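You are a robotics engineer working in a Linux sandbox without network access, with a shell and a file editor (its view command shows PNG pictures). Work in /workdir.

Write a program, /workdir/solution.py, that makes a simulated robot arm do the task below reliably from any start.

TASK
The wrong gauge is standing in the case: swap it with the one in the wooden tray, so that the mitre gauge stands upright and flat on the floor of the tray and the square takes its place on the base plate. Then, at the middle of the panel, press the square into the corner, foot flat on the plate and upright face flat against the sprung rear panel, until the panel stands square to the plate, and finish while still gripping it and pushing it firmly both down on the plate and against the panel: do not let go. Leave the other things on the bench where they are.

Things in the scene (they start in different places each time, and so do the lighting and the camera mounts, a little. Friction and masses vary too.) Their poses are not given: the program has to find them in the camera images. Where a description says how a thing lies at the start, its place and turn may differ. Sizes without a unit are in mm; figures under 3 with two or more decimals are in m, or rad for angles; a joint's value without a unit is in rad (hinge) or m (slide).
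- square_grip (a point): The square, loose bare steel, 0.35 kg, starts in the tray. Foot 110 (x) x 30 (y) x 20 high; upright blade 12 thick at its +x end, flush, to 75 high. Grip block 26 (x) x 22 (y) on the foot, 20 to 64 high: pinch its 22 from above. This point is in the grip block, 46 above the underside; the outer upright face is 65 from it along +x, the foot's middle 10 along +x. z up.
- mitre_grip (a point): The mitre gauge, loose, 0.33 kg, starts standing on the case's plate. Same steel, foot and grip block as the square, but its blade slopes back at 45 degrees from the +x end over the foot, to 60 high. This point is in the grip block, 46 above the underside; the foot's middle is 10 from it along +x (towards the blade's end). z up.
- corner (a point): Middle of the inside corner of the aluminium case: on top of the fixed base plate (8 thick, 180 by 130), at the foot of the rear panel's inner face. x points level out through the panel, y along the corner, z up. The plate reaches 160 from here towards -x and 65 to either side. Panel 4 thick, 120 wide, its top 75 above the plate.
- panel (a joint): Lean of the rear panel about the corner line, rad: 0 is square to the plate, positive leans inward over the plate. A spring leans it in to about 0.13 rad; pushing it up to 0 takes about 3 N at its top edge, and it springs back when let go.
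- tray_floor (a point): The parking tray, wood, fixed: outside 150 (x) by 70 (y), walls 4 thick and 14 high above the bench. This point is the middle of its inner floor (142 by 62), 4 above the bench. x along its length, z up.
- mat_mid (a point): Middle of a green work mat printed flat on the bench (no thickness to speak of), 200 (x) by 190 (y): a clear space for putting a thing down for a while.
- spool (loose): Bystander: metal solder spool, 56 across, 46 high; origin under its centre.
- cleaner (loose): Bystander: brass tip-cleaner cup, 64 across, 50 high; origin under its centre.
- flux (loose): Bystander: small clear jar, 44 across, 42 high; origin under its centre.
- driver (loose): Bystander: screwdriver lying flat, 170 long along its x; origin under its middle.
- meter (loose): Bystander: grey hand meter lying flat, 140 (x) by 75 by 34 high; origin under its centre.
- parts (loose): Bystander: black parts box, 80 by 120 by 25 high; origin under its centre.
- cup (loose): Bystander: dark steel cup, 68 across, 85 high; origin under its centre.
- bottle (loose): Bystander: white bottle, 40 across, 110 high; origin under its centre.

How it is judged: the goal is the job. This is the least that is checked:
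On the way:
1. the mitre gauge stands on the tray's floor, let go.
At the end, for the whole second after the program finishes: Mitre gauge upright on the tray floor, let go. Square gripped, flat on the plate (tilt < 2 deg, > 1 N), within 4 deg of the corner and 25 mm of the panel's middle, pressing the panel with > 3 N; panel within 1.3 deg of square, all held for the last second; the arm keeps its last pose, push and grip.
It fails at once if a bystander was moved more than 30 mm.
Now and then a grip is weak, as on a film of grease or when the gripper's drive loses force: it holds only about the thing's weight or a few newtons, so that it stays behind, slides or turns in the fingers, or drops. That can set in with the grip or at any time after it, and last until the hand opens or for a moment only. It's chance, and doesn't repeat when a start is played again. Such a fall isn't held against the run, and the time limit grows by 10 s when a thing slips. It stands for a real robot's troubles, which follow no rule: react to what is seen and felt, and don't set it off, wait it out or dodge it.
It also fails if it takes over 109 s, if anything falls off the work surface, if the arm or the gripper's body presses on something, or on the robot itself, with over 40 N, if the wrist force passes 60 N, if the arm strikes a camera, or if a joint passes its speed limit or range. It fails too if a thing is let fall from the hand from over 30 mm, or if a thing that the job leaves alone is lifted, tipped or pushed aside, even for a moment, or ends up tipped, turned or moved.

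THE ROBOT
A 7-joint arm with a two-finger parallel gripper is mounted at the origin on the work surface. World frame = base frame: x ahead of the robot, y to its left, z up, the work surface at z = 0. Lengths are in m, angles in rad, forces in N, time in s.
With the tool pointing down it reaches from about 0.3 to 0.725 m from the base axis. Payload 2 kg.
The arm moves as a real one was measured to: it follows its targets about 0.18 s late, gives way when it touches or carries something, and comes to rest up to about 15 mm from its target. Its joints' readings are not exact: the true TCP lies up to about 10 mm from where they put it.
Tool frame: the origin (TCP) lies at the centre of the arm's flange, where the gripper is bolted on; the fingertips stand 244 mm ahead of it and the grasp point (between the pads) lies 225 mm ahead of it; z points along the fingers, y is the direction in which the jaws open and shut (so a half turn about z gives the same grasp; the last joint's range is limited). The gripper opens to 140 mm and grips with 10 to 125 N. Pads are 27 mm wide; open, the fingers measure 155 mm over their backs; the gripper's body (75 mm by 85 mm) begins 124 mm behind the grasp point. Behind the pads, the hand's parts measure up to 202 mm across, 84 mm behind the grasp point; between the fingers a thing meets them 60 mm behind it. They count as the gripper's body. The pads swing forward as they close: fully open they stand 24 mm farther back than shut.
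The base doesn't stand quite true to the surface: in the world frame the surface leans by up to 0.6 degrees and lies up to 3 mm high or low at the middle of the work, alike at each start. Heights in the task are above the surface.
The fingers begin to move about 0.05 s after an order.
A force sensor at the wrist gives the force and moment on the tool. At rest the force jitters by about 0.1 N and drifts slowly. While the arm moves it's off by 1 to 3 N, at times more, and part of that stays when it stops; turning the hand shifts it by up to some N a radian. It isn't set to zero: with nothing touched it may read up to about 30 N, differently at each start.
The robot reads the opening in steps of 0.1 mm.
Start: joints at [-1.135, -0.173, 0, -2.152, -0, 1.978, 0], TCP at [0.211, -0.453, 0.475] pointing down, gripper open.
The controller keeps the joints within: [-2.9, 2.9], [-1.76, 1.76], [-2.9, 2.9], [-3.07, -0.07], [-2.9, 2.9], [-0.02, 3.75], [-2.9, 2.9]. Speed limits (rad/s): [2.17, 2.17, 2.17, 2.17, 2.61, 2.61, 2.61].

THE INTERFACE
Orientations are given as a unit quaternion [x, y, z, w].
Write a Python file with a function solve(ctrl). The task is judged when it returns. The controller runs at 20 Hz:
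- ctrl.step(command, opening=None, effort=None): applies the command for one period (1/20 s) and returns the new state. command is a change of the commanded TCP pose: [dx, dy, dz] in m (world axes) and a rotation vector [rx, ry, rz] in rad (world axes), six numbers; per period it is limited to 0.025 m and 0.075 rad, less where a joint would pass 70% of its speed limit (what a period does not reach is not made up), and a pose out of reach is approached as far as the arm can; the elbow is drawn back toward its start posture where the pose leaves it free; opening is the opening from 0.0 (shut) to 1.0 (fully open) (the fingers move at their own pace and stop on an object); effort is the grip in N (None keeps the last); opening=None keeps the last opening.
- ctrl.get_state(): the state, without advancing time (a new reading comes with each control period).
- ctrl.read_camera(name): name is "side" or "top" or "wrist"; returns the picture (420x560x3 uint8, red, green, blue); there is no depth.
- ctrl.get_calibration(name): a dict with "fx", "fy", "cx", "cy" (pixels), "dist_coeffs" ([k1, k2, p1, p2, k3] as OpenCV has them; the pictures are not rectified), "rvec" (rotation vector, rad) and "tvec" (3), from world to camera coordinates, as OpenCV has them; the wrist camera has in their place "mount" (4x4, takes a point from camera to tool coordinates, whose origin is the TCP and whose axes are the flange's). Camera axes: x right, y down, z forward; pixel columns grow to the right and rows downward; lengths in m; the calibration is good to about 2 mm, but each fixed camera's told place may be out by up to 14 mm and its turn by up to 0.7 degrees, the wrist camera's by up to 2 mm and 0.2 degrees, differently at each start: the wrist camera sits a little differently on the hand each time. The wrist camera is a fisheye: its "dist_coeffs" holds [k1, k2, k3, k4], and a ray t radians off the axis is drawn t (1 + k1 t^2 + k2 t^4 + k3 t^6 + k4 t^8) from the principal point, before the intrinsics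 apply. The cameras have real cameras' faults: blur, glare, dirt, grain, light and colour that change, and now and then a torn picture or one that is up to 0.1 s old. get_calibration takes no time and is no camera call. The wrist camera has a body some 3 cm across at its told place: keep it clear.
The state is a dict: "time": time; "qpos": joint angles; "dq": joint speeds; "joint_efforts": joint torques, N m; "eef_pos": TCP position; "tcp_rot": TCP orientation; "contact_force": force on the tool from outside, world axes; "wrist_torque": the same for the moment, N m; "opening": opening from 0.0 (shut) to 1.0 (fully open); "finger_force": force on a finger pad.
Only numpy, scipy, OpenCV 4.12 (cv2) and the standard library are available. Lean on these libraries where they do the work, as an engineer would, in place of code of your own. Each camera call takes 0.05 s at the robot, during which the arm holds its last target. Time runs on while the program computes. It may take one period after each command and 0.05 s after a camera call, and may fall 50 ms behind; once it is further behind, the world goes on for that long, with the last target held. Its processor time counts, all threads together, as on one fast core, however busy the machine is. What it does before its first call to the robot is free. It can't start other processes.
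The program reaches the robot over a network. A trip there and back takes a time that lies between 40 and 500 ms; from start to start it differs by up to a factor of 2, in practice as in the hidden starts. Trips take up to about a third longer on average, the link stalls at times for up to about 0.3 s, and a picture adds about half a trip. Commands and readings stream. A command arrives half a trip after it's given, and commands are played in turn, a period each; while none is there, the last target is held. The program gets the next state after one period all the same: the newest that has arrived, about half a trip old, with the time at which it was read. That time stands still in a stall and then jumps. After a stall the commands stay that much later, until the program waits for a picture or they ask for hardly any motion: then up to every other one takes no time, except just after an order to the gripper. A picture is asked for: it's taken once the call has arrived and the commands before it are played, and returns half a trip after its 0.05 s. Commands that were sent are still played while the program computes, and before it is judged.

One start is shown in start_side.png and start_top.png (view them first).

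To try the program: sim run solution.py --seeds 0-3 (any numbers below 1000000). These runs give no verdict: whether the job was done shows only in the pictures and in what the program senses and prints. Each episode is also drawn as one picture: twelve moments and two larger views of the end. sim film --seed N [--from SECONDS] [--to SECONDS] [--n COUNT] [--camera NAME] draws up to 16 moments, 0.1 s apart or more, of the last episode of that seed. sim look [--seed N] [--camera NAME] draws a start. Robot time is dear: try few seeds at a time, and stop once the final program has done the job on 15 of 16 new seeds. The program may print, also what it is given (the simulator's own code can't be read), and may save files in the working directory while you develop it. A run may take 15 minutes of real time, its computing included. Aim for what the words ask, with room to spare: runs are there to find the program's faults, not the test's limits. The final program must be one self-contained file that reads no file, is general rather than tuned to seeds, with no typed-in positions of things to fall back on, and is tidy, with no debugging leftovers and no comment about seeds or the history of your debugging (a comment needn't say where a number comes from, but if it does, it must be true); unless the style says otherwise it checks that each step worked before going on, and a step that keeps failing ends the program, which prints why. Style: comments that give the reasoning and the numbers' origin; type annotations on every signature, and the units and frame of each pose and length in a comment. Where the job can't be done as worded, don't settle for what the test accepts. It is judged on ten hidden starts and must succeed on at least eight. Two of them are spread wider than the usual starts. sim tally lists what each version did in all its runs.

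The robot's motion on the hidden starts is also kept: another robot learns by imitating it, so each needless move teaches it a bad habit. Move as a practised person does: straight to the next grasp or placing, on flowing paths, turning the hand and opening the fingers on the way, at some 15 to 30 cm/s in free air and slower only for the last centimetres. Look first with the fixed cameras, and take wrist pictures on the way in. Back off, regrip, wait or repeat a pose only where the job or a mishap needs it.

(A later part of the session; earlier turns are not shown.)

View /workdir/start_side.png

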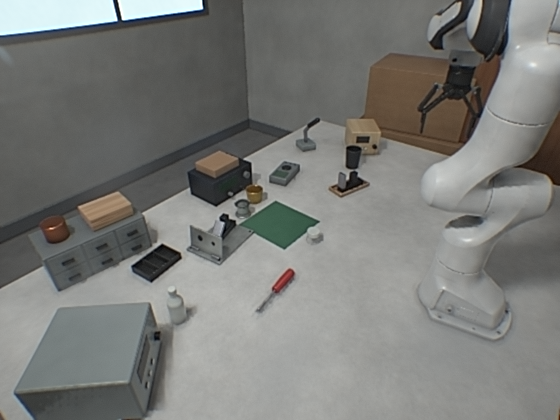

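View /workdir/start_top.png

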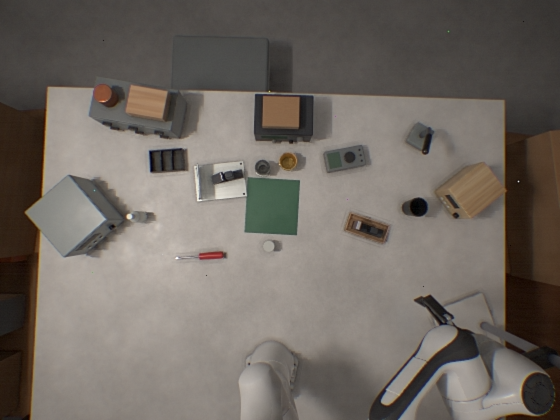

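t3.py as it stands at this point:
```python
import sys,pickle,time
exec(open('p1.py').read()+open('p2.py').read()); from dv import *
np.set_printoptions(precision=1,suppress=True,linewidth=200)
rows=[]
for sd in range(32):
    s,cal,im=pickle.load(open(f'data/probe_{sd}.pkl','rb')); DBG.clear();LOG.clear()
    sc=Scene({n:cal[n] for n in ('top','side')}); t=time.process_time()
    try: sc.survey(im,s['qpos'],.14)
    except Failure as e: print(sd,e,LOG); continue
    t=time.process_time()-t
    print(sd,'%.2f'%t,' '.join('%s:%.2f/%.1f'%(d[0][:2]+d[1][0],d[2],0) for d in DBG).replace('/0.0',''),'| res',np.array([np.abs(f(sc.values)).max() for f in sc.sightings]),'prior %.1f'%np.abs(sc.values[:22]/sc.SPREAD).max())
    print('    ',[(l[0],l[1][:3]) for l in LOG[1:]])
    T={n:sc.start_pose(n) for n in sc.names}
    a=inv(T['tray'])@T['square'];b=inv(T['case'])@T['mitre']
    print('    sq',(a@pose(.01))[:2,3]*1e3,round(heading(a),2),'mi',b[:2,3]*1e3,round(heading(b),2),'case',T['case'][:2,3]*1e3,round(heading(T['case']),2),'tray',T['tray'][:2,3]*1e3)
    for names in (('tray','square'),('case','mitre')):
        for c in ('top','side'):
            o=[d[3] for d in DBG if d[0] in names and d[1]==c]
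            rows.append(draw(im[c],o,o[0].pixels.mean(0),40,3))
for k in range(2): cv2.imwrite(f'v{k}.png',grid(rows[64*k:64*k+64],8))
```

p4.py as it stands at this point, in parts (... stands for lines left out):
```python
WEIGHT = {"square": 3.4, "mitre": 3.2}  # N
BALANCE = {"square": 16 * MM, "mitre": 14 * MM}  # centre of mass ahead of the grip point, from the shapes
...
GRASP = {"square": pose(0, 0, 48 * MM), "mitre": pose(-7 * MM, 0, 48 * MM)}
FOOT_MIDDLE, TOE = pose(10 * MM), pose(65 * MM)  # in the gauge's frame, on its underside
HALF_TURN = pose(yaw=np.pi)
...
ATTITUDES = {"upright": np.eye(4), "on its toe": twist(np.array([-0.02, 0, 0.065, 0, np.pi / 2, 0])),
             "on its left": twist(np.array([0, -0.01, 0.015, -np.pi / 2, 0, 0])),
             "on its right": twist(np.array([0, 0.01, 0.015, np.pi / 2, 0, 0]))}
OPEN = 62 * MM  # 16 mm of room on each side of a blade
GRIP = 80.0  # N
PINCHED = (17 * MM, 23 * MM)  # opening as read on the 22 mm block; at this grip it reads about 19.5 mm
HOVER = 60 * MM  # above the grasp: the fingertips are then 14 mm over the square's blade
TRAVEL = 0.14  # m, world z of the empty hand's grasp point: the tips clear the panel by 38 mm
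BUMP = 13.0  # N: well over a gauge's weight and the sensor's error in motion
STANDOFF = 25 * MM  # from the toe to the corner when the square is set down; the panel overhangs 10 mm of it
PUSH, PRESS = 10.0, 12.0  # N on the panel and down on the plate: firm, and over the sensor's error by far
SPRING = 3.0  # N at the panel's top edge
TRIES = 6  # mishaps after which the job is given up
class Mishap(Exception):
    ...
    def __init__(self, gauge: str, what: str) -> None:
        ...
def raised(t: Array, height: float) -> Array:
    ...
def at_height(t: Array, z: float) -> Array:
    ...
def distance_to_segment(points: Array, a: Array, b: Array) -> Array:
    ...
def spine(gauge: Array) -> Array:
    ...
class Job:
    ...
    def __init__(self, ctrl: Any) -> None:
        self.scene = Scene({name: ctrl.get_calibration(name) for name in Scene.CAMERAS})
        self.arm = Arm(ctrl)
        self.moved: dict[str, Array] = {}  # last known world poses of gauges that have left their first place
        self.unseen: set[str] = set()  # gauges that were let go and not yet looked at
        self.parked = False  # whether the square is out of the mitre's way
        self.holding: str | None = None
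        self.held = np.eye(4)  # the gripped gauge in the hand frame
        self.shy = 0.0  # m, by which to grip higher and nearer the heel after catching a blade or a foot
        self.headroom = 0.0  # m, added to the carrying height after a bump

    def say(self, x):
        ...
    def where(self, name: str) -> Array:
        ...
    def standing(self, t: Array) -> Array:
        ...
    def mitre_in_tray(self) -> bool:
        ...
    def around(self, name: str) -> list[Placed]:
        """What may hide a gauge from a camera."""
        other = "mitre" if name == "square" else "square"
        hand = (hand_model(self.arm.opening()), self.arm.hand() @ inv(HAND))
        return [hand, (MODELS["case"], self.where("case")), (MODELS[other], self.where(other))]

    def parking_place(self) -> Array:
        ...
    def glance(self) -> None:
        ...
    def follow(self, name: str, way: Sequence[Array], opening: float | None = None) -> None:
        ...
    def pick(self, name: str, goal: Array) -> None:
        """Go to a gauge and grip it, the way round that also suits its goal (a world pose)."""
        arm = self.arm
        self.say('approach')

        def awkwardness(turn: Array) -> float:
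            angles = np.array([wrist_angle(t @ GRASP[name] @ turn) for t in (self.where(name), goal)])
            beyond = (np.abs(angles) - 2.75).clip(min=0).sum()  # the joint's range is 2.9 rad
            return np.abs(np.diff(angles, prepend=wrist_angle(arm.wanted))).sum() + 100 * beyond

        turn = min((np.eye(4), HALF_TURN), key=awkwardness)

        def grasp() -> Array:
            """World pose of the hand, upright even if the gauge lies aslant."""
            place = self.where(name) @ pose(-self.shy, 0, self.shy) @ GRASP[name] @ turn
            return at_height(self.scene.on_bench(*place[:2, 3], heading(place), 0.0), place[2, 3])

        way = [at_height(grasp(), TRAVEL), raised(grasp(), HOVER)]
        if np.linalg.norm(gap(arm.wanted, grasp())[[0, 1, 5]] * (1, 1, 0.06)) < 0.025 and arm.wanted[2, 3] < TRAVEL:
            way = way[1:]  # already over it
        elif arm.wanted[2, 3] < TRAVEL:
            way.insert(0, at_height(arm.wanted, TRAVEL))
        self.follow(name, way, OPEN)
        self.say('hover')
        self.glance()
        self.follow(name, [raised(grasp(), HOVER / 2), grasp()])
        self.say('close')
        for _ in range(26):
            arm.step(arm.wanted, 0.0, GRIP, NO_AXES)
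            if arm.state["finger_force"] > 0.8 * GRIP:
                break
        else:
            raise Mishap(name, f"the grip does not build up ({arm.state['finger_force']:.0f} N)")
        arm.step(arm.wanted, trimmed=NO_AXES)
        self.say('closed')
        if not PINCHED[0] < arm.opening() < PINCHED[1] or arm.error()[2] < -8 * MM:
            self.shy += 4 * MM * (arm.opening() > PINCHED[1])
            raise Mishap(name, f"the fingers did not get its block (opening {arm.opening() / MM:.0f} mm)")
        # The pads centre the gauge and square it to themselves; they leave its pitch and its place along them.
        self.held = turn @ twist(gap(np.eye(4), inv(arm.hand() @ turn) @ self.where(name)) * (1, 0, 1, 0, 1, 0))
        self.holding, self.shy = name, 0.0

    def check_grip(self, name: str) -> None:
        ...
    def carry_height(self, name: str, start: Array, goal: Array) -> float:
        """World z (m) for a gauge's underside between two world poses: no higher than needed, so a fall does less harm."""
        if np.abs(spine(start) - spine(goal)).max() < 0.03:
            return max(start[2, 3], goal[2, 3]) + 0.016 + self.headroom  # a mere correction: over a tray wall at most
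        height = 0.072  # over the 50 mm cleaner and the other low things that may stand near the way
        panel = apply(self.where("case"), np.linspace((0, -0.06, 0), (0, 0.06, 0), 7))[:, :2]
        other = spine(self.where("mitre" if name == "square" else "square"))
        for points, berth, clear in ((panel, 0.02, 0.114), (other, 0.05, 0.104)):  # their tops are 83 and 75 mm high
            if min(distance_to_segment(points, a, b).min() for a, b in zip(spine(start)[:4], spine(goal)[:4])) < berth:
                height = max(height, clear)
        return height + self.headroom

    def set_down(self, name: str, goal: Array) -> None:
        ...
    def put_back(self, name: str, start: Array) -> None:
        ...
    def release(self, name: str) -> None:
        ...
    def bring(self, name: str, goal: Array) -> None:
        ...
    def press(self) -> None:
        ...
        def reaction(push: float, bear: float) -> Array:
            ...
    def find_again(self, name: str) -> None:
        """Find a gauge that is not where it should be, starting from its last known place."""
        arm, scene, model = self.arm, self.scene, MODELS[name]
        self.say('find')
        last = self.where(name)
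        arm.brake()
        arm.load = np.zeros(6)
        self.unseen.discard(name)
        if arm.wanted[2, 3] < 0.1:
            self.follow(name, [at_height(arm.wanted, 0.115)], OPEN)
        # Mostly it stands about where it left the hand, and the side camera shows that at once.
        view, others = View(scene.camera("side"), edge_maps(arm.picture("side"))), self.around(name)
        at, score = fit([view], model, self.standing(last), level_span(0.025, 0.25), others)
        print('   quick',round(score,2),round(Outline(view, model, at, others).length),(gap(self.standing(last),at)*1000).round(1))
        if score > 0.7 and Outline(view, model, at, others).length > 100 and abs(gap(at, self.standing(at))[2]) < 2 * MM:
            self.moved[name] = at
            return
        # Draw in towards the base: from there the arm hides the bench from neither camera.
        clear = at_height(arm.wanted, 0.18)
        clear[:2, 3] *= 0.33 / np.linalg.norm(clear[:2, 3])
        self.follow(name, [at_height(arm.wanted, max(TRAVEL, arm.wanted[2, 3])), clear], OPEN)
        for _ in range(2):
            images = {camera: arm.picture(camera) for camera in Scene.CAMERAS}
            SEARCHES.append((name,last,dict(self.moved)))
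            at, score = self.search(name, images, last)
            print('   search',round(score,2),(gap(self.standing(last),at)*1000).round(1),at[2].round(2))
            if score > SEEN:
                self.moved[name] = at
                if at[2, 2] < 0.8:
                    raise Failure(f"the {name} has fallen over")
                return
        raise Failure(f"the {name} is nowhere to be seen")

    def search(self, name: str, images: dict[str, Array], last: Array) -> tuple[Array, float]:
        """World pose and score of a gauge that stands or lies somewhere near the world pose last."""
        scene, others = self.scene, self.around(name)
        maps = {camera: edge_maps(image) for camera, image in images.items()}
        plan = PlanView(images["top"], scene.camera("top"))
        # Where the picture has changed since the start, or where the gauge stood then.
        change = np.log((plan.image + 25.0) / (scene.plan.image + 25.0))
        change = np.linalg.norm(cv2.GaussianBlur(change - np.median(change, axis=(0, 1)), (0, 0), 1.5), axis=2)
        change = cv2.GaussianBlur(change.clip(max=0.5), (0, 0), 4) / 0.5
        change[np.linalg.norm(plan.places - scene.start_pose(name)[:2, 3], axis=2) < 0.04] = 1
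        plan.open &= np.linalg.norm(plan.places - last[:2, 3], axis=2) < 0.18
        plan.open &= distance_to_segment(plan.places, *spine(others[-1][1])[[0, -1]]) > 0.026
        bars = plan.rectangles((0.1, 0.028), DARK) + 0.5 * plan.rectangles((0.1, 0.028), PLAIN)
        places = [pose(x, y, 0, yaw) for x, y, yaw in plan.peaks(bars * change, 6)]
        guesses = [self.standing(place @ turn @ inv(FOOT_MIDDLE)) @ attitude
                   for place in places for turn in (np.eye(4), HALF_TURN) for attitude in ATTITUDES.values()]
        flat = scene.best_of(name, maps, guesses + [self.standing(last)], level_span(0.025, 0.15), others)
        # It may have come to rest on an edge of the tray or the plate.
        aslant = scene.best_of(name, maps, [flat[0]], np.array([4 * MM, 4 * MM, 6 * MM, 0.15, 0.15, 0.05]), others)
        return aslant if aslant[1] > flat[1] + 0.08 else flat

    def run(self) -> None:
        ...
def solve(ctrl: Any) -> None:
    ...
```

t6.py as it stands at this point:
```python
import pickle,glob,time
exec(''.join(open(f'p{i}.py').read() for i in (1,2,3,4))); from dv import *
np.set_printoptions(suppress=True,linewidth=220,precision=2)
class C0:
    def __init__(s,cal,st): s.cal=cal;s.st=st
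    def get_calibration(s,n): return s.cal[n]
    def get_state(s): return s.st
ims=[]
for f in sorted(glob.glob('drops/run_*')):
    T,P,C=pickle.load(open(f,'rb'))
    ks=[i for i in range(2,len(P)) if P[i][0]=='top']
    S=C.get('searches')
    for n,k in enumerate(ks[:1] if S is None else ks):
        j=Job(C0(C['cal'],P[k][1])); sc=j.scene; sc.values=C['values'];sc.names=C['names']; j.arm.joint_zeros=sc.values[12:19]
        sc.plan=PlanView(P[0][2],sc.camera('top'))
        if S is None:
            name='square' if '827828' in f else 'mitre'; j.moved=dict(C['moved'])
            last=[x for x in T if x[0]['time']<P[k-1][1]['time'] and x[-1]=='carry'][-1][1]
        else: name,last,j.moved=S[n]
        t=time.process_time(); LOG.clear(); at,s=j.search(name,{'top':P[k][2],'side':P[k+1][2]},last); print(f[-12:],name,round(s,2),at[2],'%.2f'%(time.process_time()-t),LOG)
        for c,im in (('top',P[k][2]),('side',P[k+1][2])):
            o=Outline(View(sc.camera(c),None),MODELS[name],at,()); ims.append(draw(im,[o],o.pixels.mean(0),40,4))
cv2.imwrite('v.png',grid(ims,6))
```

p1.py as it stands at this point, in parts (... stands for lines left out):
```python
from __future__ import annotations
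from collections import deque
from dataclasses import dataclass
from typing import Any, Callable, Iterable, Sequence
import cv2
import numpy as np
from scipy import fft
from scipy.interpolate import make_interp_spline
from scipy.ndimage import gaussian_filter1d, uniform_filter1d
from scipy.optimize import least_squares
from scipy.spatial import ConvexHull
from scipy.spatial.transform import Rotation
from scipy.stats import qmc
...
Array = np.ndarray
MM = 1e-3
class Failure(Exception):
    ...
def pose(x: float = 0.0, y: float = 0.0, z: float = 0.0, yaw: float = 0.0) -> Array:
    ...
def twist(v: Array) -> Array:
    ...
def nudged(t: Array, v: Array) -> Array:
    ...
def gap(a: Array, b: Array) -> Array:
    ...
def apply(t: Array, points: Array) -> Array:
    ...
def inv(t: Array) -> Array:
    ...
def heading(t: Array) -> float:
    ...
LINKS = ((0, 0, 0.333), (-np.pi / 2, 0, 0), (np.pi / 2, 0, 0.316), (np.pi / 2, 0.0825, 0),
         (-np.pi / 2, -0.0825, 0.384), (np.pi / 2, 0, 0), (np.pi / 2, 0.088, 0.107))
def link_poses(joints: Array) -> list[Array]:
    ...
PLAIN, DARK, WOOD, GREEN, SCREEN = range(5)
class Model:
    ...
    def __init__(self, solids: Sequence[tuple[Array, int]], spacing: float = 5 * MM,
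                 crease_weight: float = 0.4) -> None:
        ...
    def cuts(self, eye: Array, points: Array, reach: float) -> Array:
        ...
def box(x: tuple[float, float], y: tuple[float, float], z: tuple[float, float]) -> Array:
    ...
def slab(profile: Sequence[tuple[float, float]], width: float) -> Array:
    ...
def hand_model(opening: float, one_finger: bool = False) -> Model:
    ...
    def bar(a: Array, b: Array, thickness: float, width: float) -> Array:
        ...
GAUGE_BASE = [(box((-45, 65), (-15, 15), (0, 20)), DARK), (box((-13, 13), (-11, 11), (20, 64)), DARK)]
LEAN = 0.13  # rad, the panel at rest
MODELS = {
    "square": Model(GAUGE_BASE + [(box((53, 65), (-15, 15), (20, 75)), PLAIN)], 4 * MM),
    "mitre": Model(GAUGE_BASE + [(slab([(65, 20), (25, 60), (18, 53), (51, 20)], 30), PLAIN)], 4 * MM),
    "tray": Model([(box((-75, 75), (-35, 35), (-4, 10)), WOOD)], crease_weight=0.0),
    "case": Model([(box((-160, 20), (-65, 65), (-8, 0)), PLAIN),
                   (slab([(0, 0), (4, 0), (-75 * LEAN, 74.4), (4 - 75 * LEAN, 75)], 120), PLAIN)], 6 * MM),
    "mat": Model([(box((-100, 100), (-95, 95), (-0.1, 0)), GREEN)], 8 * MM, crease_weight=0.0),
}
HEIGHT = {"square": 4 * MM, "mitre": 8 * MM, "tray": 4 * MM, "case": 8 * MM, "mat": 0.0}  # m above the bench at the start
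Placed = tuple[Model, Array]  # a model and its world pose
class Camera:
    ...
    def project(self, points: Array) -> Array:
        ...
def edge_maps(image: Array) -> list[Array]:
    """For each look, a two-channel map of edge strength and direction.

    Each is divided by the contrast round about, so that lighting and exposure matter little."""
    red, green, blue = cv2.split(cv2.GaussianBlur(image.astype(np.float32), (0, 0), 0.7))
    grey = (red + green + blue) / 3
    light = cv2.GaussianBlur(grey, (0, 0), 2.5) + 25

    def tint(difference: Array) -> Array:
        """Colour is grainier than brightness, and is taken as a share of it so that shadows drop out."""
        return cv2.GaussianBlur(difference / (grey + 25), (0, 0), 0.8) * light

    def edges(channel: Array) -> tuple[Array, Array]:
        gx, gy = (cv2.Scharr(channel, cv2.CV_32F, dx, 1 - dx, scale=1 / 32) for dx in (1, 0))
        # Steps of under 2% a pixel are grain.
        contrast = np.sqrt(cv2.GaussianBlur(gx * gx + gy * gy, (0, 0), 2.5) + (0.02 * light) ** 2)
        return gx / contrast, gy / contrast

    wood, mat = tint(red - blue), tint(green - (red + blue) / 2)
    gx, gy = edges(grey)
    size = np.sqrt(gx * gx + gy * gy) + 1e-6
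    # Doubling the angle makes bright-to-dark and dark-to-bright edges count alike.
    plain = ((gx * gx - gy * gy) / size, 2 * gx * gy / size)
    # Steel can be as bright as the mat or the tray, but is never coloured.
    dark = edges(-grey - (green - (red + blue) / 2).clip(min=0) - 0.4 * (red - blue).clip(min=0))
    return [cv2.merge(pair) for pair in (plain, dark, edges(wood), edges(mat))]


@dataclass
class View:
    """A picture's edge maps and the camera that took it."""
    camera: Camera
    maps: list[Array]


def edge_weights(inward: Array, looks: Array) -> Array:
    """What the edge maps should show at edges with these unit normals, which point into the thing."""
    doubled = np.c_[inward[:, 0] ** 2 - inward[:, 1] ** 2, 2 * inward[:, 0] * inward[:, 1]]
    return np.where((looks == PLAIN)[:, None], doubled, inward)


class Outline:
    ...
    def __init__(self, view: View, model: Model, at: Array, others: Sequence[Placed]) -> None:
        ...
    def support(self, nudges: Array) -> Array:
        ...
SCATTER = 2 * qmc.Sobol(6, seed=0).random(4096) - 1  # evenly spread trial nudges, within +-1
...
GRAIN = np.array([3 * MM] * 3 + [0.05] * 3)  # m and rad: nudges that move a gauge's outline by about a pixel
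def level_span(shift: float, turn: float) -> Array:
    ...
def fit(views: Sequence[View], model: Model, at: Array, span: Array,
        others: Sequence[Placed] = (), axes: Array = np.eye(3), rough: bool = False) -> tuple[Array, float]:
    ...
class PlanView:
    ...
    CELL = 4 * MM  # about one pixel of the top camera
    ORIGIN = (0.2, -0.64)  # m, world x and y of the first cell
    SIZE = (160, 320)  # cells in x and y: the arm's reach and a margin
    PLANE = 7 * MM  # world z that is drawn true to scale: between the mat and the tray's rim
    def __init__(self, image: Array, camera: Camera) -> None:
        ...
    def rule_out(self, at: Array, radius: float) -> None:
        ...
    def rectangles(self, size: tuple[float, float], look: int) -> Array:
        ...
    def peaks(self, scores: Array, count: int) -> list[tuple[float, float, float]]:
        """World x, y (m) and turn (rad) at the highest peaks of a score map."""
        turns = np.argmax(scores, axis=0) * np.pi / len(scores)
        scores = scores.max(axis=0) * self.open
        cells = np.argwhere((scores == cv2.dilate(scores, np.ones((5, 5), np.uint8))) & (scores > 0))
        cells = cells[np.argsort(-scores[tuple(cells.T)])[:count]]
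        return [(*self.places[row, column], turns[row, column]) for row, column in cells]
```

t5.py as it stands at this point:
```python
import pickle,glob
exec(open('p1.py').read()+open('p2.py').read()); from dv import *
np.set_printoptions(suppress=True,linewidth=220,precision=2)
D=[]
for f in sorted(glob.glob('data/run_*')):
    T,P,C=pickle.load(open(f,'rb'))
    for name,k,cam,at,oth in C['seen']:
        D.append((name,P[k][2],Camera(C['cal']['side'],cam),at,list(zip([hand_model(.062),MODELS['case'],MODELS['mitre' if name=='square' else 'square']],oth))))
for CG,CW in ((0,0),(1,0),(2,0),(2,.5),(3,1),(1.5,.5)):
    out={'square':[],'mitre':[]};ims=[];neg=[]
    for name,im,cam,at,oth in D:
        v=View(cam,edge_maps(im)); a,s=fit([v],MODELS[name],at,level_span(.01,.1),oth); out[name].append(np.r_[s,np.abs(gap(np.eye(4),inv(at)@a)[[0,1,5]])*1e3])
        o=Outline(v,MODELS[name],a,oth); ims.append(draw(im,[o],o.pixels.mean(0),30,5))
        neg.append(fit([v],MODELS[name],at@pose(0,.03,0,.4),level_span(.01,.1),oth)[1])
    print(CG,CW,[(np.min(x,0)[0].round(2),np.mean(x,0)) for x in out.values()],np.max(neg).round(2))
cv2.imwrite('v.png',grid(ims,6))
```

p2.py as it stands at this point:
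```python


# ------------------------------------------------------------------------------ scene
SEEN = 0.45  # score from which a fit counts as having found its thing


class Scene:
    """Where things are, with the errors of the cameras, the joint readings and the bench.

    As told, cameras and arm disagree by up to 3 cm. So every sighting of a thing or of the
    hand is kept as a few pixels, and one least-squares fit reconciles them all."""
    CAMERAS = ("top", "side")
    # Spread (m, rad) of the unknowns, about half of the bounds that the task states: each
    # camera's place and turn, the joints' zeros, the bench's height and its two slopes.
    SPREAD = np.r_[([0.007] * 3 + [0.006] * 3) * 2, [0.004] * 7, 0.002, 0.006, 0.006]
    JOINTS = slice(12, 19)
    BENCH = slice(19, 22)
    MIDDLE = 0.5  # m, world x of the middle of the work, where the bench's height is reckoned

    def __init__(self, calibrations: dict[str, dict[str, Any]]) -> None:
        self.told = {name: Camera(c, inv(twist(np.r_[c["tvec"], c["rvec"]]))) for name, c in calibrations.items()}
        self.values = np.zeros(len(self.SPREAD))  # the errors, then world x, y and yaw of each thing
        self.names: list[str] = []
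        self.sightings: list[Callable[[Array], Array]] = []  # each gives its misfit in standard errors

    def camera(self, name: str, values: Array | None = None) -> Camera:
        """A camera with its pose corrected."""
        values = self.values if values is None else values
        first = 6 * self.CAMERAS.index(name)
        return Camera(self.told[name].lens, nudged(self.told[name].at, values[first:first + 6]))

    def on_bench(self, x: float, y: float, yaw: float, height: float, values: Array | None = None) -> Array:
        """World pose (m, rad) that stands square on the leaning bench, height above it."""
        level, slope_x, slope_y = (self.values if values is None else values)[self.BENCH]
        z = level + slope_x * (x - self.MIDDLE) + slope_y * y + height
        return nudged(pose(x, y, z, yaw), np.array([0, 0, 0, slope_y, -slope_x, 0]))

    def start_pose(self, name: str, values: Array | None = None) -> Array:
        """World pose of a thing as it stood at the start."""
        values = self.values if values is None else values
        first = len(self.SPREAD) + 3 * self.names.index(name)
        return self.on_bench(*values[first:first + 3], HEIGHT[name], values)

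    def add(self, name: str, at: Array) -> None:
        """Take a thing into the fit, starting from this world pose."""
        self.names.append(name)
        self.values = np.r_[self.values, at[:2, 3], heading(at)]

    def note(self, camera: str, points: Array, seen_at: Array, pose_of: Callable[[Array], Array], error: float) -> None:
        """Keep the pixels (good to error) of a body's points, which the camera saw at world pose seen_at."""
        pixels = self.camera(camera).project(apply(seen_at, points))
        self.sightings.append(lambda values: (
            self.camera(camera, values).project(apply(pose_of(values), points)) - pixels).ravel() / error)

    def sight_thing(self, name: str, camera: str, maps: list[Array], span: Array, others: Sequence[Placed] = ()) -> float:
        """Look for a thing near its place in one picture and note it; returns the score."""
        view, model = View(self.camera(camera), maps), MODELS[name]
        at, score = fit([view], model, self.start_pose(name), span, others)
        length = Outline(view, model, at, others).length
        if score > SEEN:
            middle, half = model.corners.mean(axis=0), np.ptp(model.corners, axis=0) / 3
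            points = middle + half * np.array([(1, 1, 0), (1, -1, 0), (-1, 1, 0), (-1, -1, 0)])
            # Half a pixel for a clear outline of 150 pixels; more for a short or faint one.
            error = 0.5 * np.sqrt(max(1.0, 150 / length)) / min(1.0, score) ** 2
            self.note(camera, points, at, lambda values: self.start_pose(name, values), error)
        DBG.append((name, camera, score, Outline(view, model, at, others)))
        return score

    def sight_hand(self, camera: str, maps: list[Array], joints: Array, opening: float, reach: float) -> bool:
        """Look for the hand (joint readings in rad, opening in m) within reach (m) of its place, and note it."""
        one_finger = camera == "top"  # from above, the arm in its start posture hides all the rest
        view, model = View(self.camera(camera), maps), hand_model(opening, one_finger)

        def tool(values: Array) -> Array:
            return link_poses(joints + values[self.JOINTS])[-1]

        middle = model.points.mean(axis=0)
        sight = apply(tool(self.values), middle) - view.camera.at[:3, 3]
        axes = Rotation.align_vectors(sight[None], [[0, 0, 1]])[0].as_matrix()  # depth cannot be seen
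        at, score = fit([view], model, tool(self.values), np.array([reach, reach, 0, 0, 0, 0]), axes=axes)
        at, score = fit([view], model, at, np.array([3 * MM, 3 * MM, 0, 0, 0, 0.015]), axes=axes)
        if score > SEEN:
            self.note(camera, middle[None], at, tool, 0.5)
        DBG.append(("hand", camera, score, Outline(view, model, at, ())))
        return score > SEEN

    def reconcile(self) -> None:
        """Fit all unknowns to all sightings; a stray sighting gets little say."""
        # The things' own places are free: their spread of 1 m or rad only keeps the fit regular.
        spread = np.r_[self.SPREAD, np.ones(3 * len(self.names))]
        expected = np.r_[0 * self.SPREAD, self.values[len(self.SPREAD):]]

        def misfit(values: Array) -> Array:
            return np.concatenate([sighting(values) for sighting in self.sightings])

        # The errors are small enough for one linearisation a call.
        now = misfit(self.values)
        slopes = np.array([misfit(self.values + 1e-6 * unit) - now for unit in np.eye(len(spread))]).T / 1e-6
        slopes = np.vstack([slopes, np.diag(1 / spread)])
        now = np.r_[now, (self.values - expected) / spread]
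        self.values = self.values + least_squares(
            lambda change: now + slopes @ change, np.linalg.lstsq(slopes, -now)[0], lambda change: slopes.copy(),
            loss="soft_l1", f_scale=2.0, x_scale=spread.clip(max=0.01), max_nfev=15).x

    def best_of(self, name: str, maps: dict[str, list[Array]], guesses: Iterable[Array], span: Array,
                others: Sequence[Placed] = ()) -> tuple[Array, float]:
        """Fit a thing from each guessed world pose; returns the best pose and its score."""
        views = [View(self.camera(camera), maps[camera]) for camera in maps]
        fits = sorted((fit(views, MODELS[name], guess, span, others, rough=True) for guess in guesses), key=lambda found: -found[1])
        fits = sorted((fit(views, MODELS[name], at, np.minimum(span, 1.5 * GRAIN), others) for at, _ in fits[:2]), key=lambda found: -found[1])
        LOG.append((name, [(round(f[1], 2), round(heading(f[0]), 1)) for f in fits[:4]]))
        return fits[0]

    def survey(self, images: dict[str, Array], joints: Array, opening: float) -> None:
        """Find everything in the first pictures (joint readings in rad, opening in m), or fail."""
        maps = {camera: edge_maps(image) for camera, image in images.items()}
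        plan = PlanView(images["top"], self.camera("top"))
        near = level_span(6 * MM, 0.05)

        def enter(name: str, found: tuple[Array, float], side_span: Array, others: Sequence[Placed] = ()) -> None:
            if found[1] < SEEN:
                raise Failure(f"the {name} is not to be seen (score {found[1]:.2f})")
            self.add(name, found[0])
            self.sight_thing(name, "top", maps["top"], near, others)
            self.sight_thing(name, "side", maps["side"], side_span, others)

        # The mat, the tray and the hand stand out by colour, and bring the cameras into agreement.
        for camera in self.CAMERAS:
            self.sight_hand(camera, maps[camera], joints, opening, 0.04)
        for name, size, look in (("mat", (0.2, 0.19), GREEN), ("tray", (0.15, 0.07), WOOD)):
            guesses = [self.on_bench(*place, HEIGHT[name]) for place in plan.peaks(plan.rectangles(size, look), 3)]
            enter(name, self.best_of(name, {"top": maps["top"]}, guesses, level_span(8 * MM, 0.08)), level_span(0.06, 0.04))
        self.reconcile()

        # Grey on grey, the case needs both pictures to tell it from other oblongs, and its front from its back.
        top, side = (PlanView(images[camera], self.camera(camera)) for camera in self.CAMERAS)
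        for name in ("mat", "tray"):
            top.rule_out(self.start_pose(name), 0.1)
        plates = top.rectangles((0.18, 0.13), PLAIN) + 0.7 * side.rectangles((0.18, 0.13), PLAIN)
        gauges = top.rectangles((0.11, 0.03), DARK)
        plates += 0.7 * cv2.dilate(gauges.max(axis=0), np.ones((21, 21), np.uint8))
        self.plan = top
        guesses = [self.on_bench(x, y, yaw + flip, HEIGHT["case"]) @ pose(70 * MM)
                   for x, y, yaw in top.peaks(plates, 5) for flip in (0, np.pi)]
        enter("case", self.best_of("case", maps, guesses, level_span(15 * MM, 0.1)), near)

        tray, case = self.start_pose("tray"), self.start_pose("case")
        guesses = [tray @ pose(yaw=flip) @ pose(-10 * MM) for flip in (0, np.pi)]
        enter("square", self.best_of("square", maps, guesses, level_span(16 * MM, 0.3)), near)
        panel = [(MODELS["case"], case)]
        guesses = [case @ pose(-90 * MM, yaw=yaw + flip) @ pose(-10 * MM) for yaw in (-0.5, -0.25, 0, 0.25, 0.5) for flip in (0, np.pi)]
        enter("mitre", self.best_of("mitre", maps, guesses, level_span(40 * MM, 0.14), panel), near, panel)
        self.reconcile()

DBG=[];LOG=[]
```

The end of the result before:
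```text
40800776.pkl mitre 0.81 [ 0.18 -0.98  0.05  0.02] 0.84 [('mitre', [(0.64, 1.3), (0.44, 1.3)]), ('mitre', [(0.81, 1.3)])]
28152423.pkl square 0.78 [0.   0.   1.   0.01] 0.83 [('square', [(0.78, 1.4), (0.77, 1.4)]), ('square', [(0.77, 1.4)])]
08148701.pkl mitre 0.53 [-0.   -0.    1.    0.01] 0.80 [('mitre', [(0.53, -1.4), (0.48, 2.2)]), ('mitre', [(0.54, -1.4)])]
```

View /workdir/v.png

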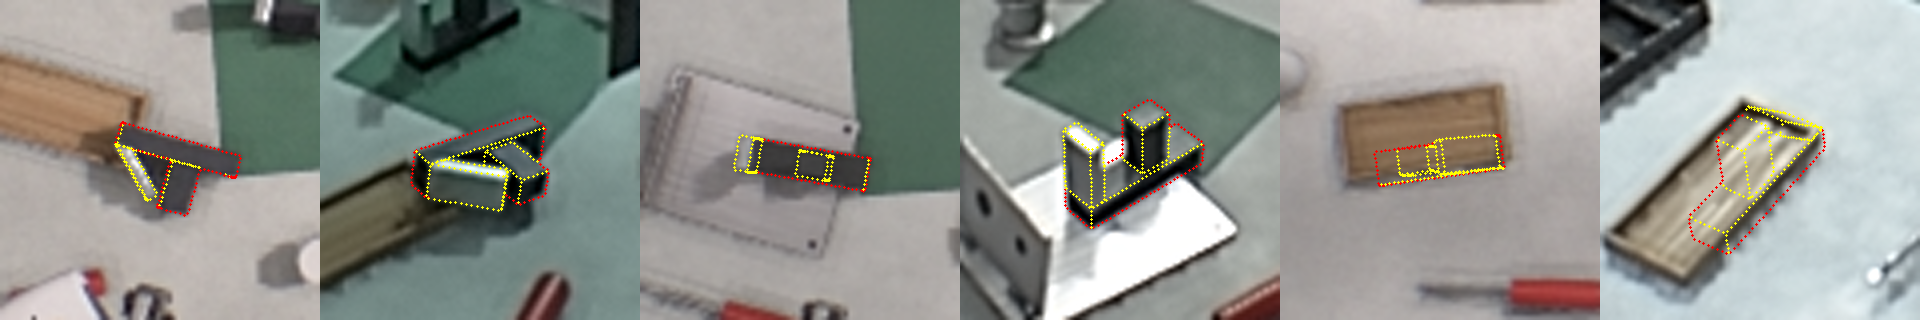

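```bash
cd /workdir; python - <<'E'
s=open('/workdir/p4.py').read()
s=s.replace("        plan.open &= np.linalg.norm(plan.places - last[:2, 3], axis=2) < 0.18\n","        plan.open &= distance_to_segment(plan.places, self.taken_from[:2, 3], last[:2, 3]) < 0.15\n")
s=s.replace("        self.shy = 0.0  #","        self.taken_from = np.eye(4)  # world pose of the gauge that was last reached for\n        self.shy = 0.0  #")
s=s.replace("        self.say('approach')\n","        self.say('approach')\n        self.taken_from = self.where(name)\n")
s=s.replace("SEARCHES.append((name,last,dict(self.moved)))","SEARCHES.append((name,last,dict(self.moved),self.taken_from))")
open('/workdir/p4.py','w').write(s)
s=open('/workdir/t6.py').read()
s=s.replace("name,last,j.moved=S[n]","name,last,j.moved,j.taken_from=S[n]").replace("j.moved=dict(C['moved'])","j.moved=dict(C['moved']); j.taken_from=sc.start_pose('mat' if name=='square' else name)")
open('/workdir/t6.py','w').write(s)
E
OMP_NUM_THREADS=1 python t6.py
```

```text
40800776.pkl mitre 0.81 [ 0.18 -0.98  0.05  0.02] 0.84 [('mitre', [(0.64, 1.3), (0.44, 1.3)]), ('mitre', [(0.81, 1.3)])]
28152423.pkl square 0.78 [0.   0.   1.   0.01] 0.88 [('square', [(0.78, 1.4), (0.77, 1.4)]), ('square', [(0.77, 1.4)])]
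08148701.pkl mitre 0.48 [-0.  0.  1.  0.] 0.78 [('mitre', [(0.48, -1.1), (0.48, 2.2)]), ('mitre', [(0.45, -1.1)])]
```

```bash
cd /workdir; cat >> t6.py <<'E'
print('last',last[:3,3],j.where('square')[:3,3])
plan=PlanView(P[k][2],sc.camera('top'))
change = np.log((plan.image + 25.0) / (sc.plan.image + 25.0))
change = np.linalg.norm(cv2.GaussianBlur(change - np.median(change, axis=(0, 1)), (0, 0), 1.5), axis=2)
change = cv2.GaussianBlur(change.clip(max=0.5), (0, 0), 4) / 0.5
d=plan.rectangles((0.1, 0.028), DARK).max(0);p=plan.rectangles((0.1, 0.028), PLAIN).max(0)
g=lambda x: np.dstack([(x.clip(0,1)*255).astype(np.uint8)]*3)
cv2.imwrite('v2.png',cv2.resize(np.hstack([plan.image[...,::-1],g(change),g(d),g(p)]),None,fx=2.5,fy=2.5))
print(np.array(plan.peaks((plan.rectangles((0.1, 0.028), DARK)+.5*plan.rectangles((0.1, 0.028), PLAIN))*change,12)))
print(j.scene.best_of('mitre',{'top':edge_maps(P[k][2]),'side':edge_maps(P[k+1][2])},[j.standing(pose(.49,.06,0,1.7))],level_span(.03,.2),j.around('mitre')))
E
python t6.py
```

View /workdir/v2.png

```text
40800776.pkl mitre 0.81 [ 0.18 -0.98  0.05  0.02] 3.33 [('mitre', [(0.64, 1.3), (0.44, 1.3)]), ('mitre', [(0.81, 1.3)])]
28152423.pkl square 0.78 [0.   0.   1.   0.01] 3.56 [('square', [(0.78, 1.4), (0.77, 1.4)]), ('square', [(0.77, 1.4)])]
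08148701.pkl mitre 0.48 [-0.  0.  1.  0.] 3.21 [('mitre', [(0.48, -1.1), (0.48, 2.2)]), ('mitre', [(0.45, -1.1)])]
last [0.52 0.14 0.17] [ 0.59 -0.01  0.  ]
[[ 0.56  0.31  1.76]
 [ 0.55  0.36  1.76]
 [ 0.5   0.36  1.76]
 [ 0.56  0.33  1.76]
 [ 0.5   0.04  2.01]
 [ 0.3   0.2   0.  ]
 [ 0.28  0.2   0.13]
 [ 0.58 -0.01  1.63]
 [ 0.5   0.07  0.  ]
 [ 0.27  0.2   0.  ]
 [ 0.51  0.31  1.76]
 [ 0.51  0.4   0.  ]]
(array([[-0.17, -0.99,  0.  ,  0.51],
       [ 0.99, -0.17, -0.  ,  0.04],
       [ 0.  ,  0.  ,  1.  ,  0.  ],
       [ 0.  ,  0.  ,  0.  ,  1.  ]]), 0.5760530287887289)
```

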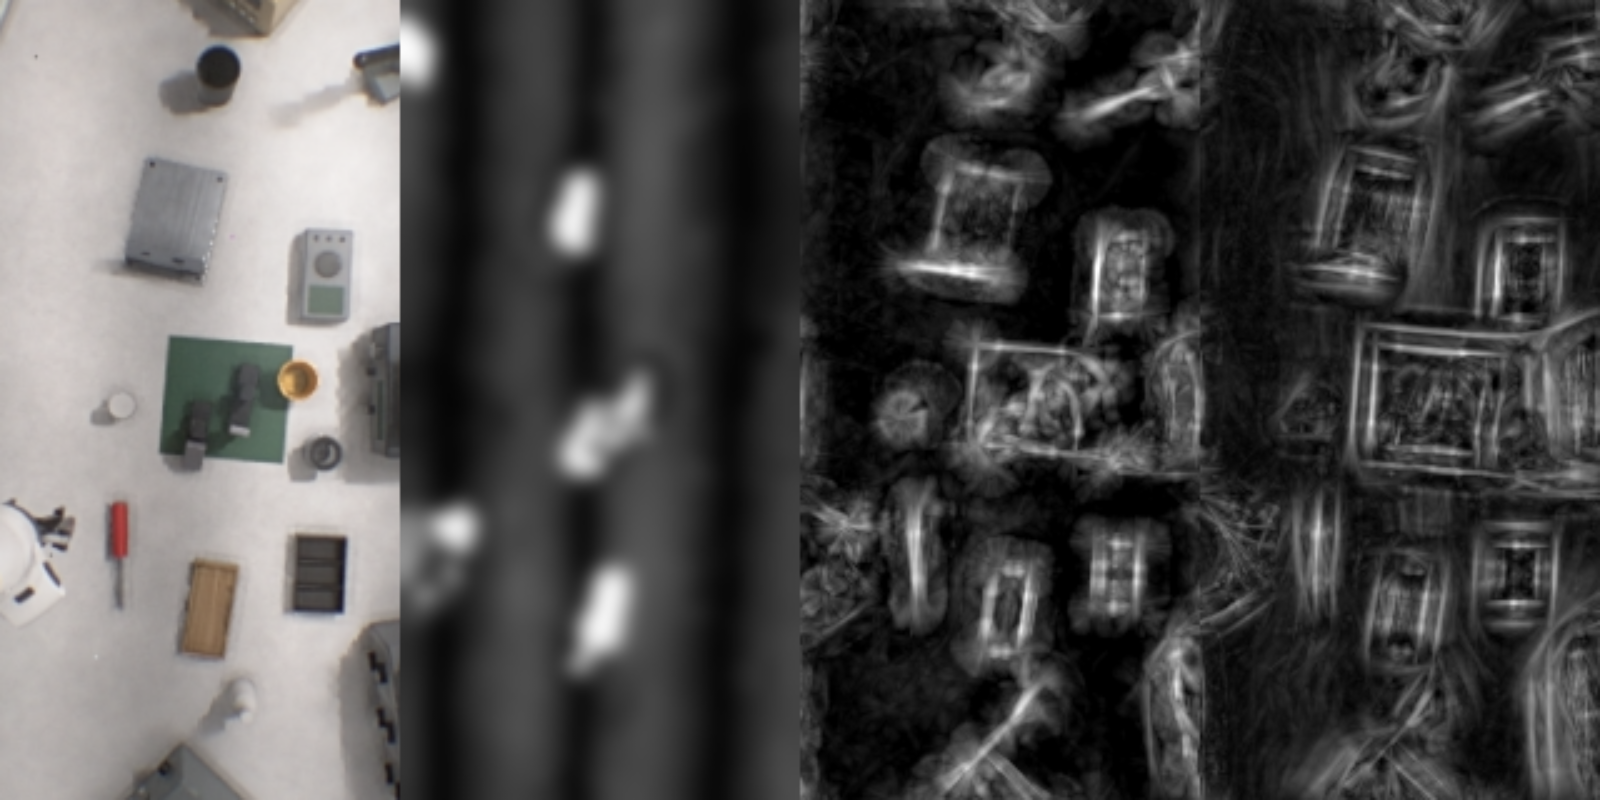

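```bash
cd /workdir; sed -i 's/dark = edges(-grey - (green - (red + blue) \/ 2).clip(min=0) - 0.4 \* (red - blue).clip(min=0))/dark = edges(-grey - CG * (mat - MF * light).clip(min=0) - 0.4 * (red - blue).clip(min=0))/' p1.py; grep -n "dark = " p1.py; echo 'import os;CG=float(os.environ.get("CG",3));MF=float(os.environ.get("MF",.08))' >> p1.py; sed -i '/^print(.last/,$d' t6.py; sed -i "s#glob.glob('data/run_\*')#glob.glob('old/run_*')#; s/for CG,CW in .*/for CW in (0,):/; s/C\['seen'\]/C.get('seen',[])/" t5.py; export OMP_NUM_THREADS=1; for p in "2 0.05" "3 0.08" "5 0.08" "8 0.1"; do set -- $p; (export CG=$1 MF=$2; echo "$p $(python t6.py | cut -c1-150; python t5.py; python t3.py | grep '^[0-9]' | tr ' ' '\n' | grep -E '^(ha|sq|mi).:' | sort | awk -F: '!s[$1]++' | tr '\n' ' ')") & done; wait
```

```text
220:    dark = edges(-grey - CG * (mat - MF * light).clip(min=0) - 0.4 * (red - blue).clip(min=0))
5 0.08 40800776.pkl mitre 0.9 [ 0.14 -0.99 -0.01  0.02] 0.88 [('mitre', [(0.69, 1.3), (0.48, -1.8)]), ('mitre', [(0.9, 1.3)])]
28152423.pkl square 0.81 [0.   0.   1.   0.01] 0.69 [('square', [(0.81, 1.4), (0.81, 1.4)]), ('square', [(0.84, 1.4)])]
08148701.pkl mitre 0.5 [ 0. -0.  1.  0.] 0.55 [('mitre', [(0.5, 2.1), (0.5, 2.2)]), ('mitre', [(0.54, 2.1)])]
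5.0 0 [(np.float64(0.53), array([ 0.74,  1.96,  3.17, 30.35])), (np.float64(0.81), array([ 0.88,  1.17,  1.25, 17.53]))] 0.49
has:0.84 hat:0.80 mis:0.49 mit:0.69 sqs:0.65 sqt:0.49 
2 0.05 40800776.pkl mitre 0.87 [ 0.13 -0.99  0.01  0.02] 0.88 [('mitre', [(0.66, 1.3), (0.44, 1.3)]), ('mitre', [(0.87, 1.3)])]
28152423.pkl square 0.79 [0.   0.   1.   0.01] 0.68 [('square', [(0.79, 1.4), (0.79, 1.4)]), ('square', [(0.79, 1.4)])]
08148701.pkl mitre 0.48 [-0.  0.  1.  0.] 0.54 [('mitre', [(0.48, -1.1), (0.47, 2.2)]), ('mitre', [(0.45, -1.1)])]
2.0 0 [(np.float64(0.56), array([ 0.76,  1.87,  3.04, 28.11])), (np.float64(0.82), array([ 0.88,  1.15,  1.27, 17.34]))] 0.47
has:0.84 hat:0.80 mis:0.49 mit:0.69 sqs:0.65 sqt:0.49 
3 0.08 40800776.pkl mitre 0.88 [ 0.12 -0.99 -0.02  0.02] 0.87 [('mitre', [(0.67, 1.3), (0.46, -1.8)]), ('mitre', [(0.88, 1.3)])]
28152423.pkl square 0.79 [0.   0.   1.   0.01] 0.69 [('square', [(0.79, 1.4), (0.79, 1.4)]), ('square', [(0.81, 1.4)])]
08148701.pkl mitre 0.49 [ 0. -0.  1.  0.] 0.59 [('mitre', [(0.49, 2.1), (0.48, 2.1)]), ('mitre', [(0.5, 2.1)])]
3.0 0 [(np.float64(0.54), array([ 0.75,  1.91,  3.07, 28.16])), (np.float64(0.82), array([ 0.88,  1.15,  1.27, 17.44]))] 0.48
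has:0.84 hat:0.80 mis:0.49 mit:0.69 sqs:0.65 sqt:0.49 
8 0.1 40800776.pkl mitre 0.9 [ 0.13 -0.99 -0.01  0.02] 0.87 [('mitre', [(0.69, 1.3), (0.49, -1.8)]), ('mitre', [(0.9, 1.3)])]
28152423.pkl square 0.79 [0.   0.   1.   0.01] 0.71 [('square', [(0.79, 1.4), (0.79, 1.4)]), ('square', [(0.82, 1.4)])]
08148701.pkl mitre 0.51 [ 0. -0.  1.  0.] 0.60 [('mitre', [(0.51, 2.1), (0.51, 2.1)]), ('mitre', [(0.52, 2.1)])]
8.0 0 [(np.float64(0.5), array([ 0.7 ,  2.05,  3.29, 33.2 ])), (np.float64(0.81), array([ 0.88,  1.22,  1.35, 17.92]))] 0.5
has:0.84 hat:0.80 mis:0.49 mit:0.69 sqs:0.65 sqt:0.49
```

```bash
cd /workdir; cat p1.py >/dev/null; cat t6.py > t7.py; cat >> t7.py <<'E'
at,s=j.scene.best_of('mitre',{'top':edge_maps(P[k][2]),'side':edge_maps(P[k+1][2])},[j.standing(pose(.49,.06,0,1.7))],level_span(.03,.2),j.around('mitre'));print(s)
ims=[]
for c,im in (('top',P[k][2]),('side',P[k+1][2])):
    o=Outline(View(sc.camera(c),None),MODELS[name],at,()); o2=Outline(View(sc.camera(c),None),MODELS['square'],j.where('square'),()); ims+=[draw(im,[],o.pixels.mean(0),36,10),draw(im,[o,o2],o.pixels.mean(0),36,10)]
cv2.imwrite('v.png',grid(ims,2))
E
OMP_NUM_THREADS=1 python t7.py | tail -1
```

View /workdir/v.png

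```text
0.5440136317523709
```

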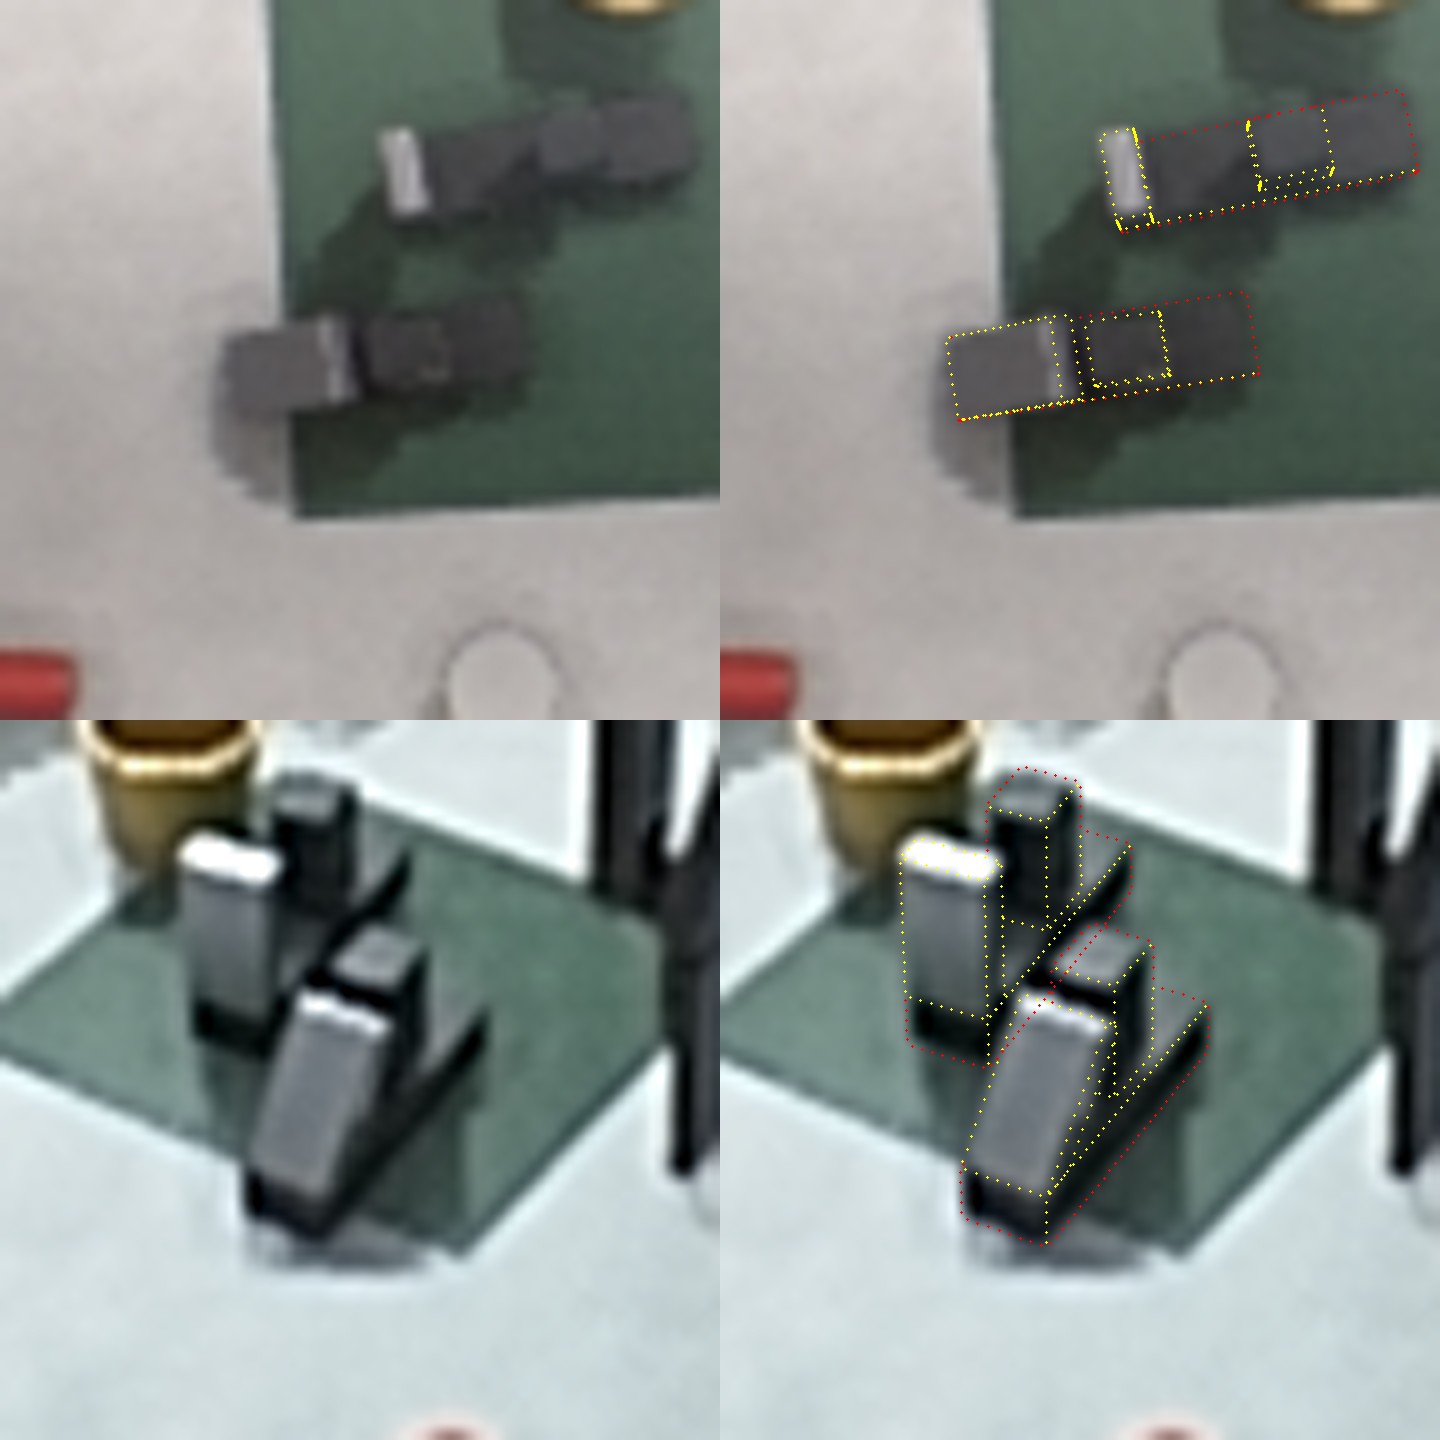

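```bash
cd /workdir; python - <<'E'
s=open('p1.py').read()
s=s.replace("- CG * (mat - MF * light).clip(min=0)","- 1.5 * mat.clip(min=0)")
s=s[:s.index("import os;CG")]
s=s.replace("np.ones((5, 5), np.uint8)","np.ones((7, 7), np.uint8)")
s=s.replace('''def edge_weights(''','''def outside(camera: Camera, shape: tuple[int, ...], things: Sequence[Placed]) -> Array:
    """A picture-sized mask: 0 on and just around these things, 1 elsewhere."""
    mask = np.ones(shape[:2], np.float32)
    for model, at in things:
        cv2.fillConvexPoly(mask, cv2.convexHull(camera.project(apply(at, model.corners)).round().astype(np.int32)), 0)
    return cv2.erode(mask, np.ones((3, 3), np.uint8))[..., None]


def edge_weights(''')
open('p1.py','w').write(s)
s=open('p2.py').read()
s=s.replace("        maps = {camera: edge_maps(image) for camera, image in images.items()}\n","        self.first_maps = maps = {camera: edge_maps(image) for camera, image in images.items()}\n")
open('p2.py','w').write(s)
s=open('p4.py').read()
s=s.replace('''        maps = {camera: edge_maps(image) for camera, image in images.items()}
        plan = PlanView(images["top"], scene.camera("top"))
''','''        maps = {camera: self.new_edges(name, camera, image) for camera, image in images.items()}
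        plan = PlanView(images["top"], scene.camera("top"))
''')
s=s.replace('''    def search(self''','''    def new_edges(self, name: str, camera: str, image: Array) -> list[Array]:
        """Edge maps for finding a gauge again: without what was there at the start, and without the other gauge."""
        scene = self.scene
        fixed = outside(scene.camera(camera), image.shape, [(MODELS[gauge], scene.start_pose(gauge)) for gauge in WEIGHT])
        free = outside(scene.camera(camera), image.shape, [(MODELS[OTHER[name]], self.where(OTHER[name]))])
        return [(now - 0.7 * fixed * first) * (0.3 + 0.7 * free) for now, first in zip(edge_maps(image), scene.first_maps[camera])]

    def search(self''')
s=s.replace("plan.peaks(bars * change, 6)","plan.peaks(bars * change, 7)").replace("level_span(0.025, 0.15), others)\n        # It may","level_span(0.025, 0.3), others)\n        # It may")
s=s.replace("BALANCE =",'OTHER = {"square": "mitre", "mitre": "square"}\nBALANCE =',1)
s=s.replace('''        other = "mitre" if name == "square" else "square"
''','').replace("(MODELS[other], self.where(other))","(MODELS[OTHER[name]], self.where(OTHER[name]))").replace('''self.where("mitre" if name == "square" else "square")''',"self.where(OTHER[name])")
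open('p4.py','w').write(s)
s=open('t6.py').read()
s=s.replace("        if S is None:\n","        sc.first_maps={'top':edge_maps(P[0][2]),'side':edge_maps(P[1][2])}\n        if S is None:\n")
open('t6.py','w').write(s)
E
OMP_NUM_THREADS=1 python t6.py
```

```text
40800776.pkl mitre 0.83 [ 0.16 -0.99  0.04  0.02] 1.05 [('mitre', [(0.66, 1.3), (0.44, -1.1)]), ('mitre', [(0.83, 1.3)])]
28152423.pkl square 0.8 [0.   0.   1.   0.01] 0.94 [('square', [(0.8, 1.4), (0.76, 1.4)]), ('square', [(0.8, 1.4)])]
08148701.pkl mitre 0.61 [ 0. -0.  1.  0.] 0.98 [('mitre', [(0.61, 1.7), (0.48, -1.1)]), ('mitre', [(0.63, 1.7)])]
```

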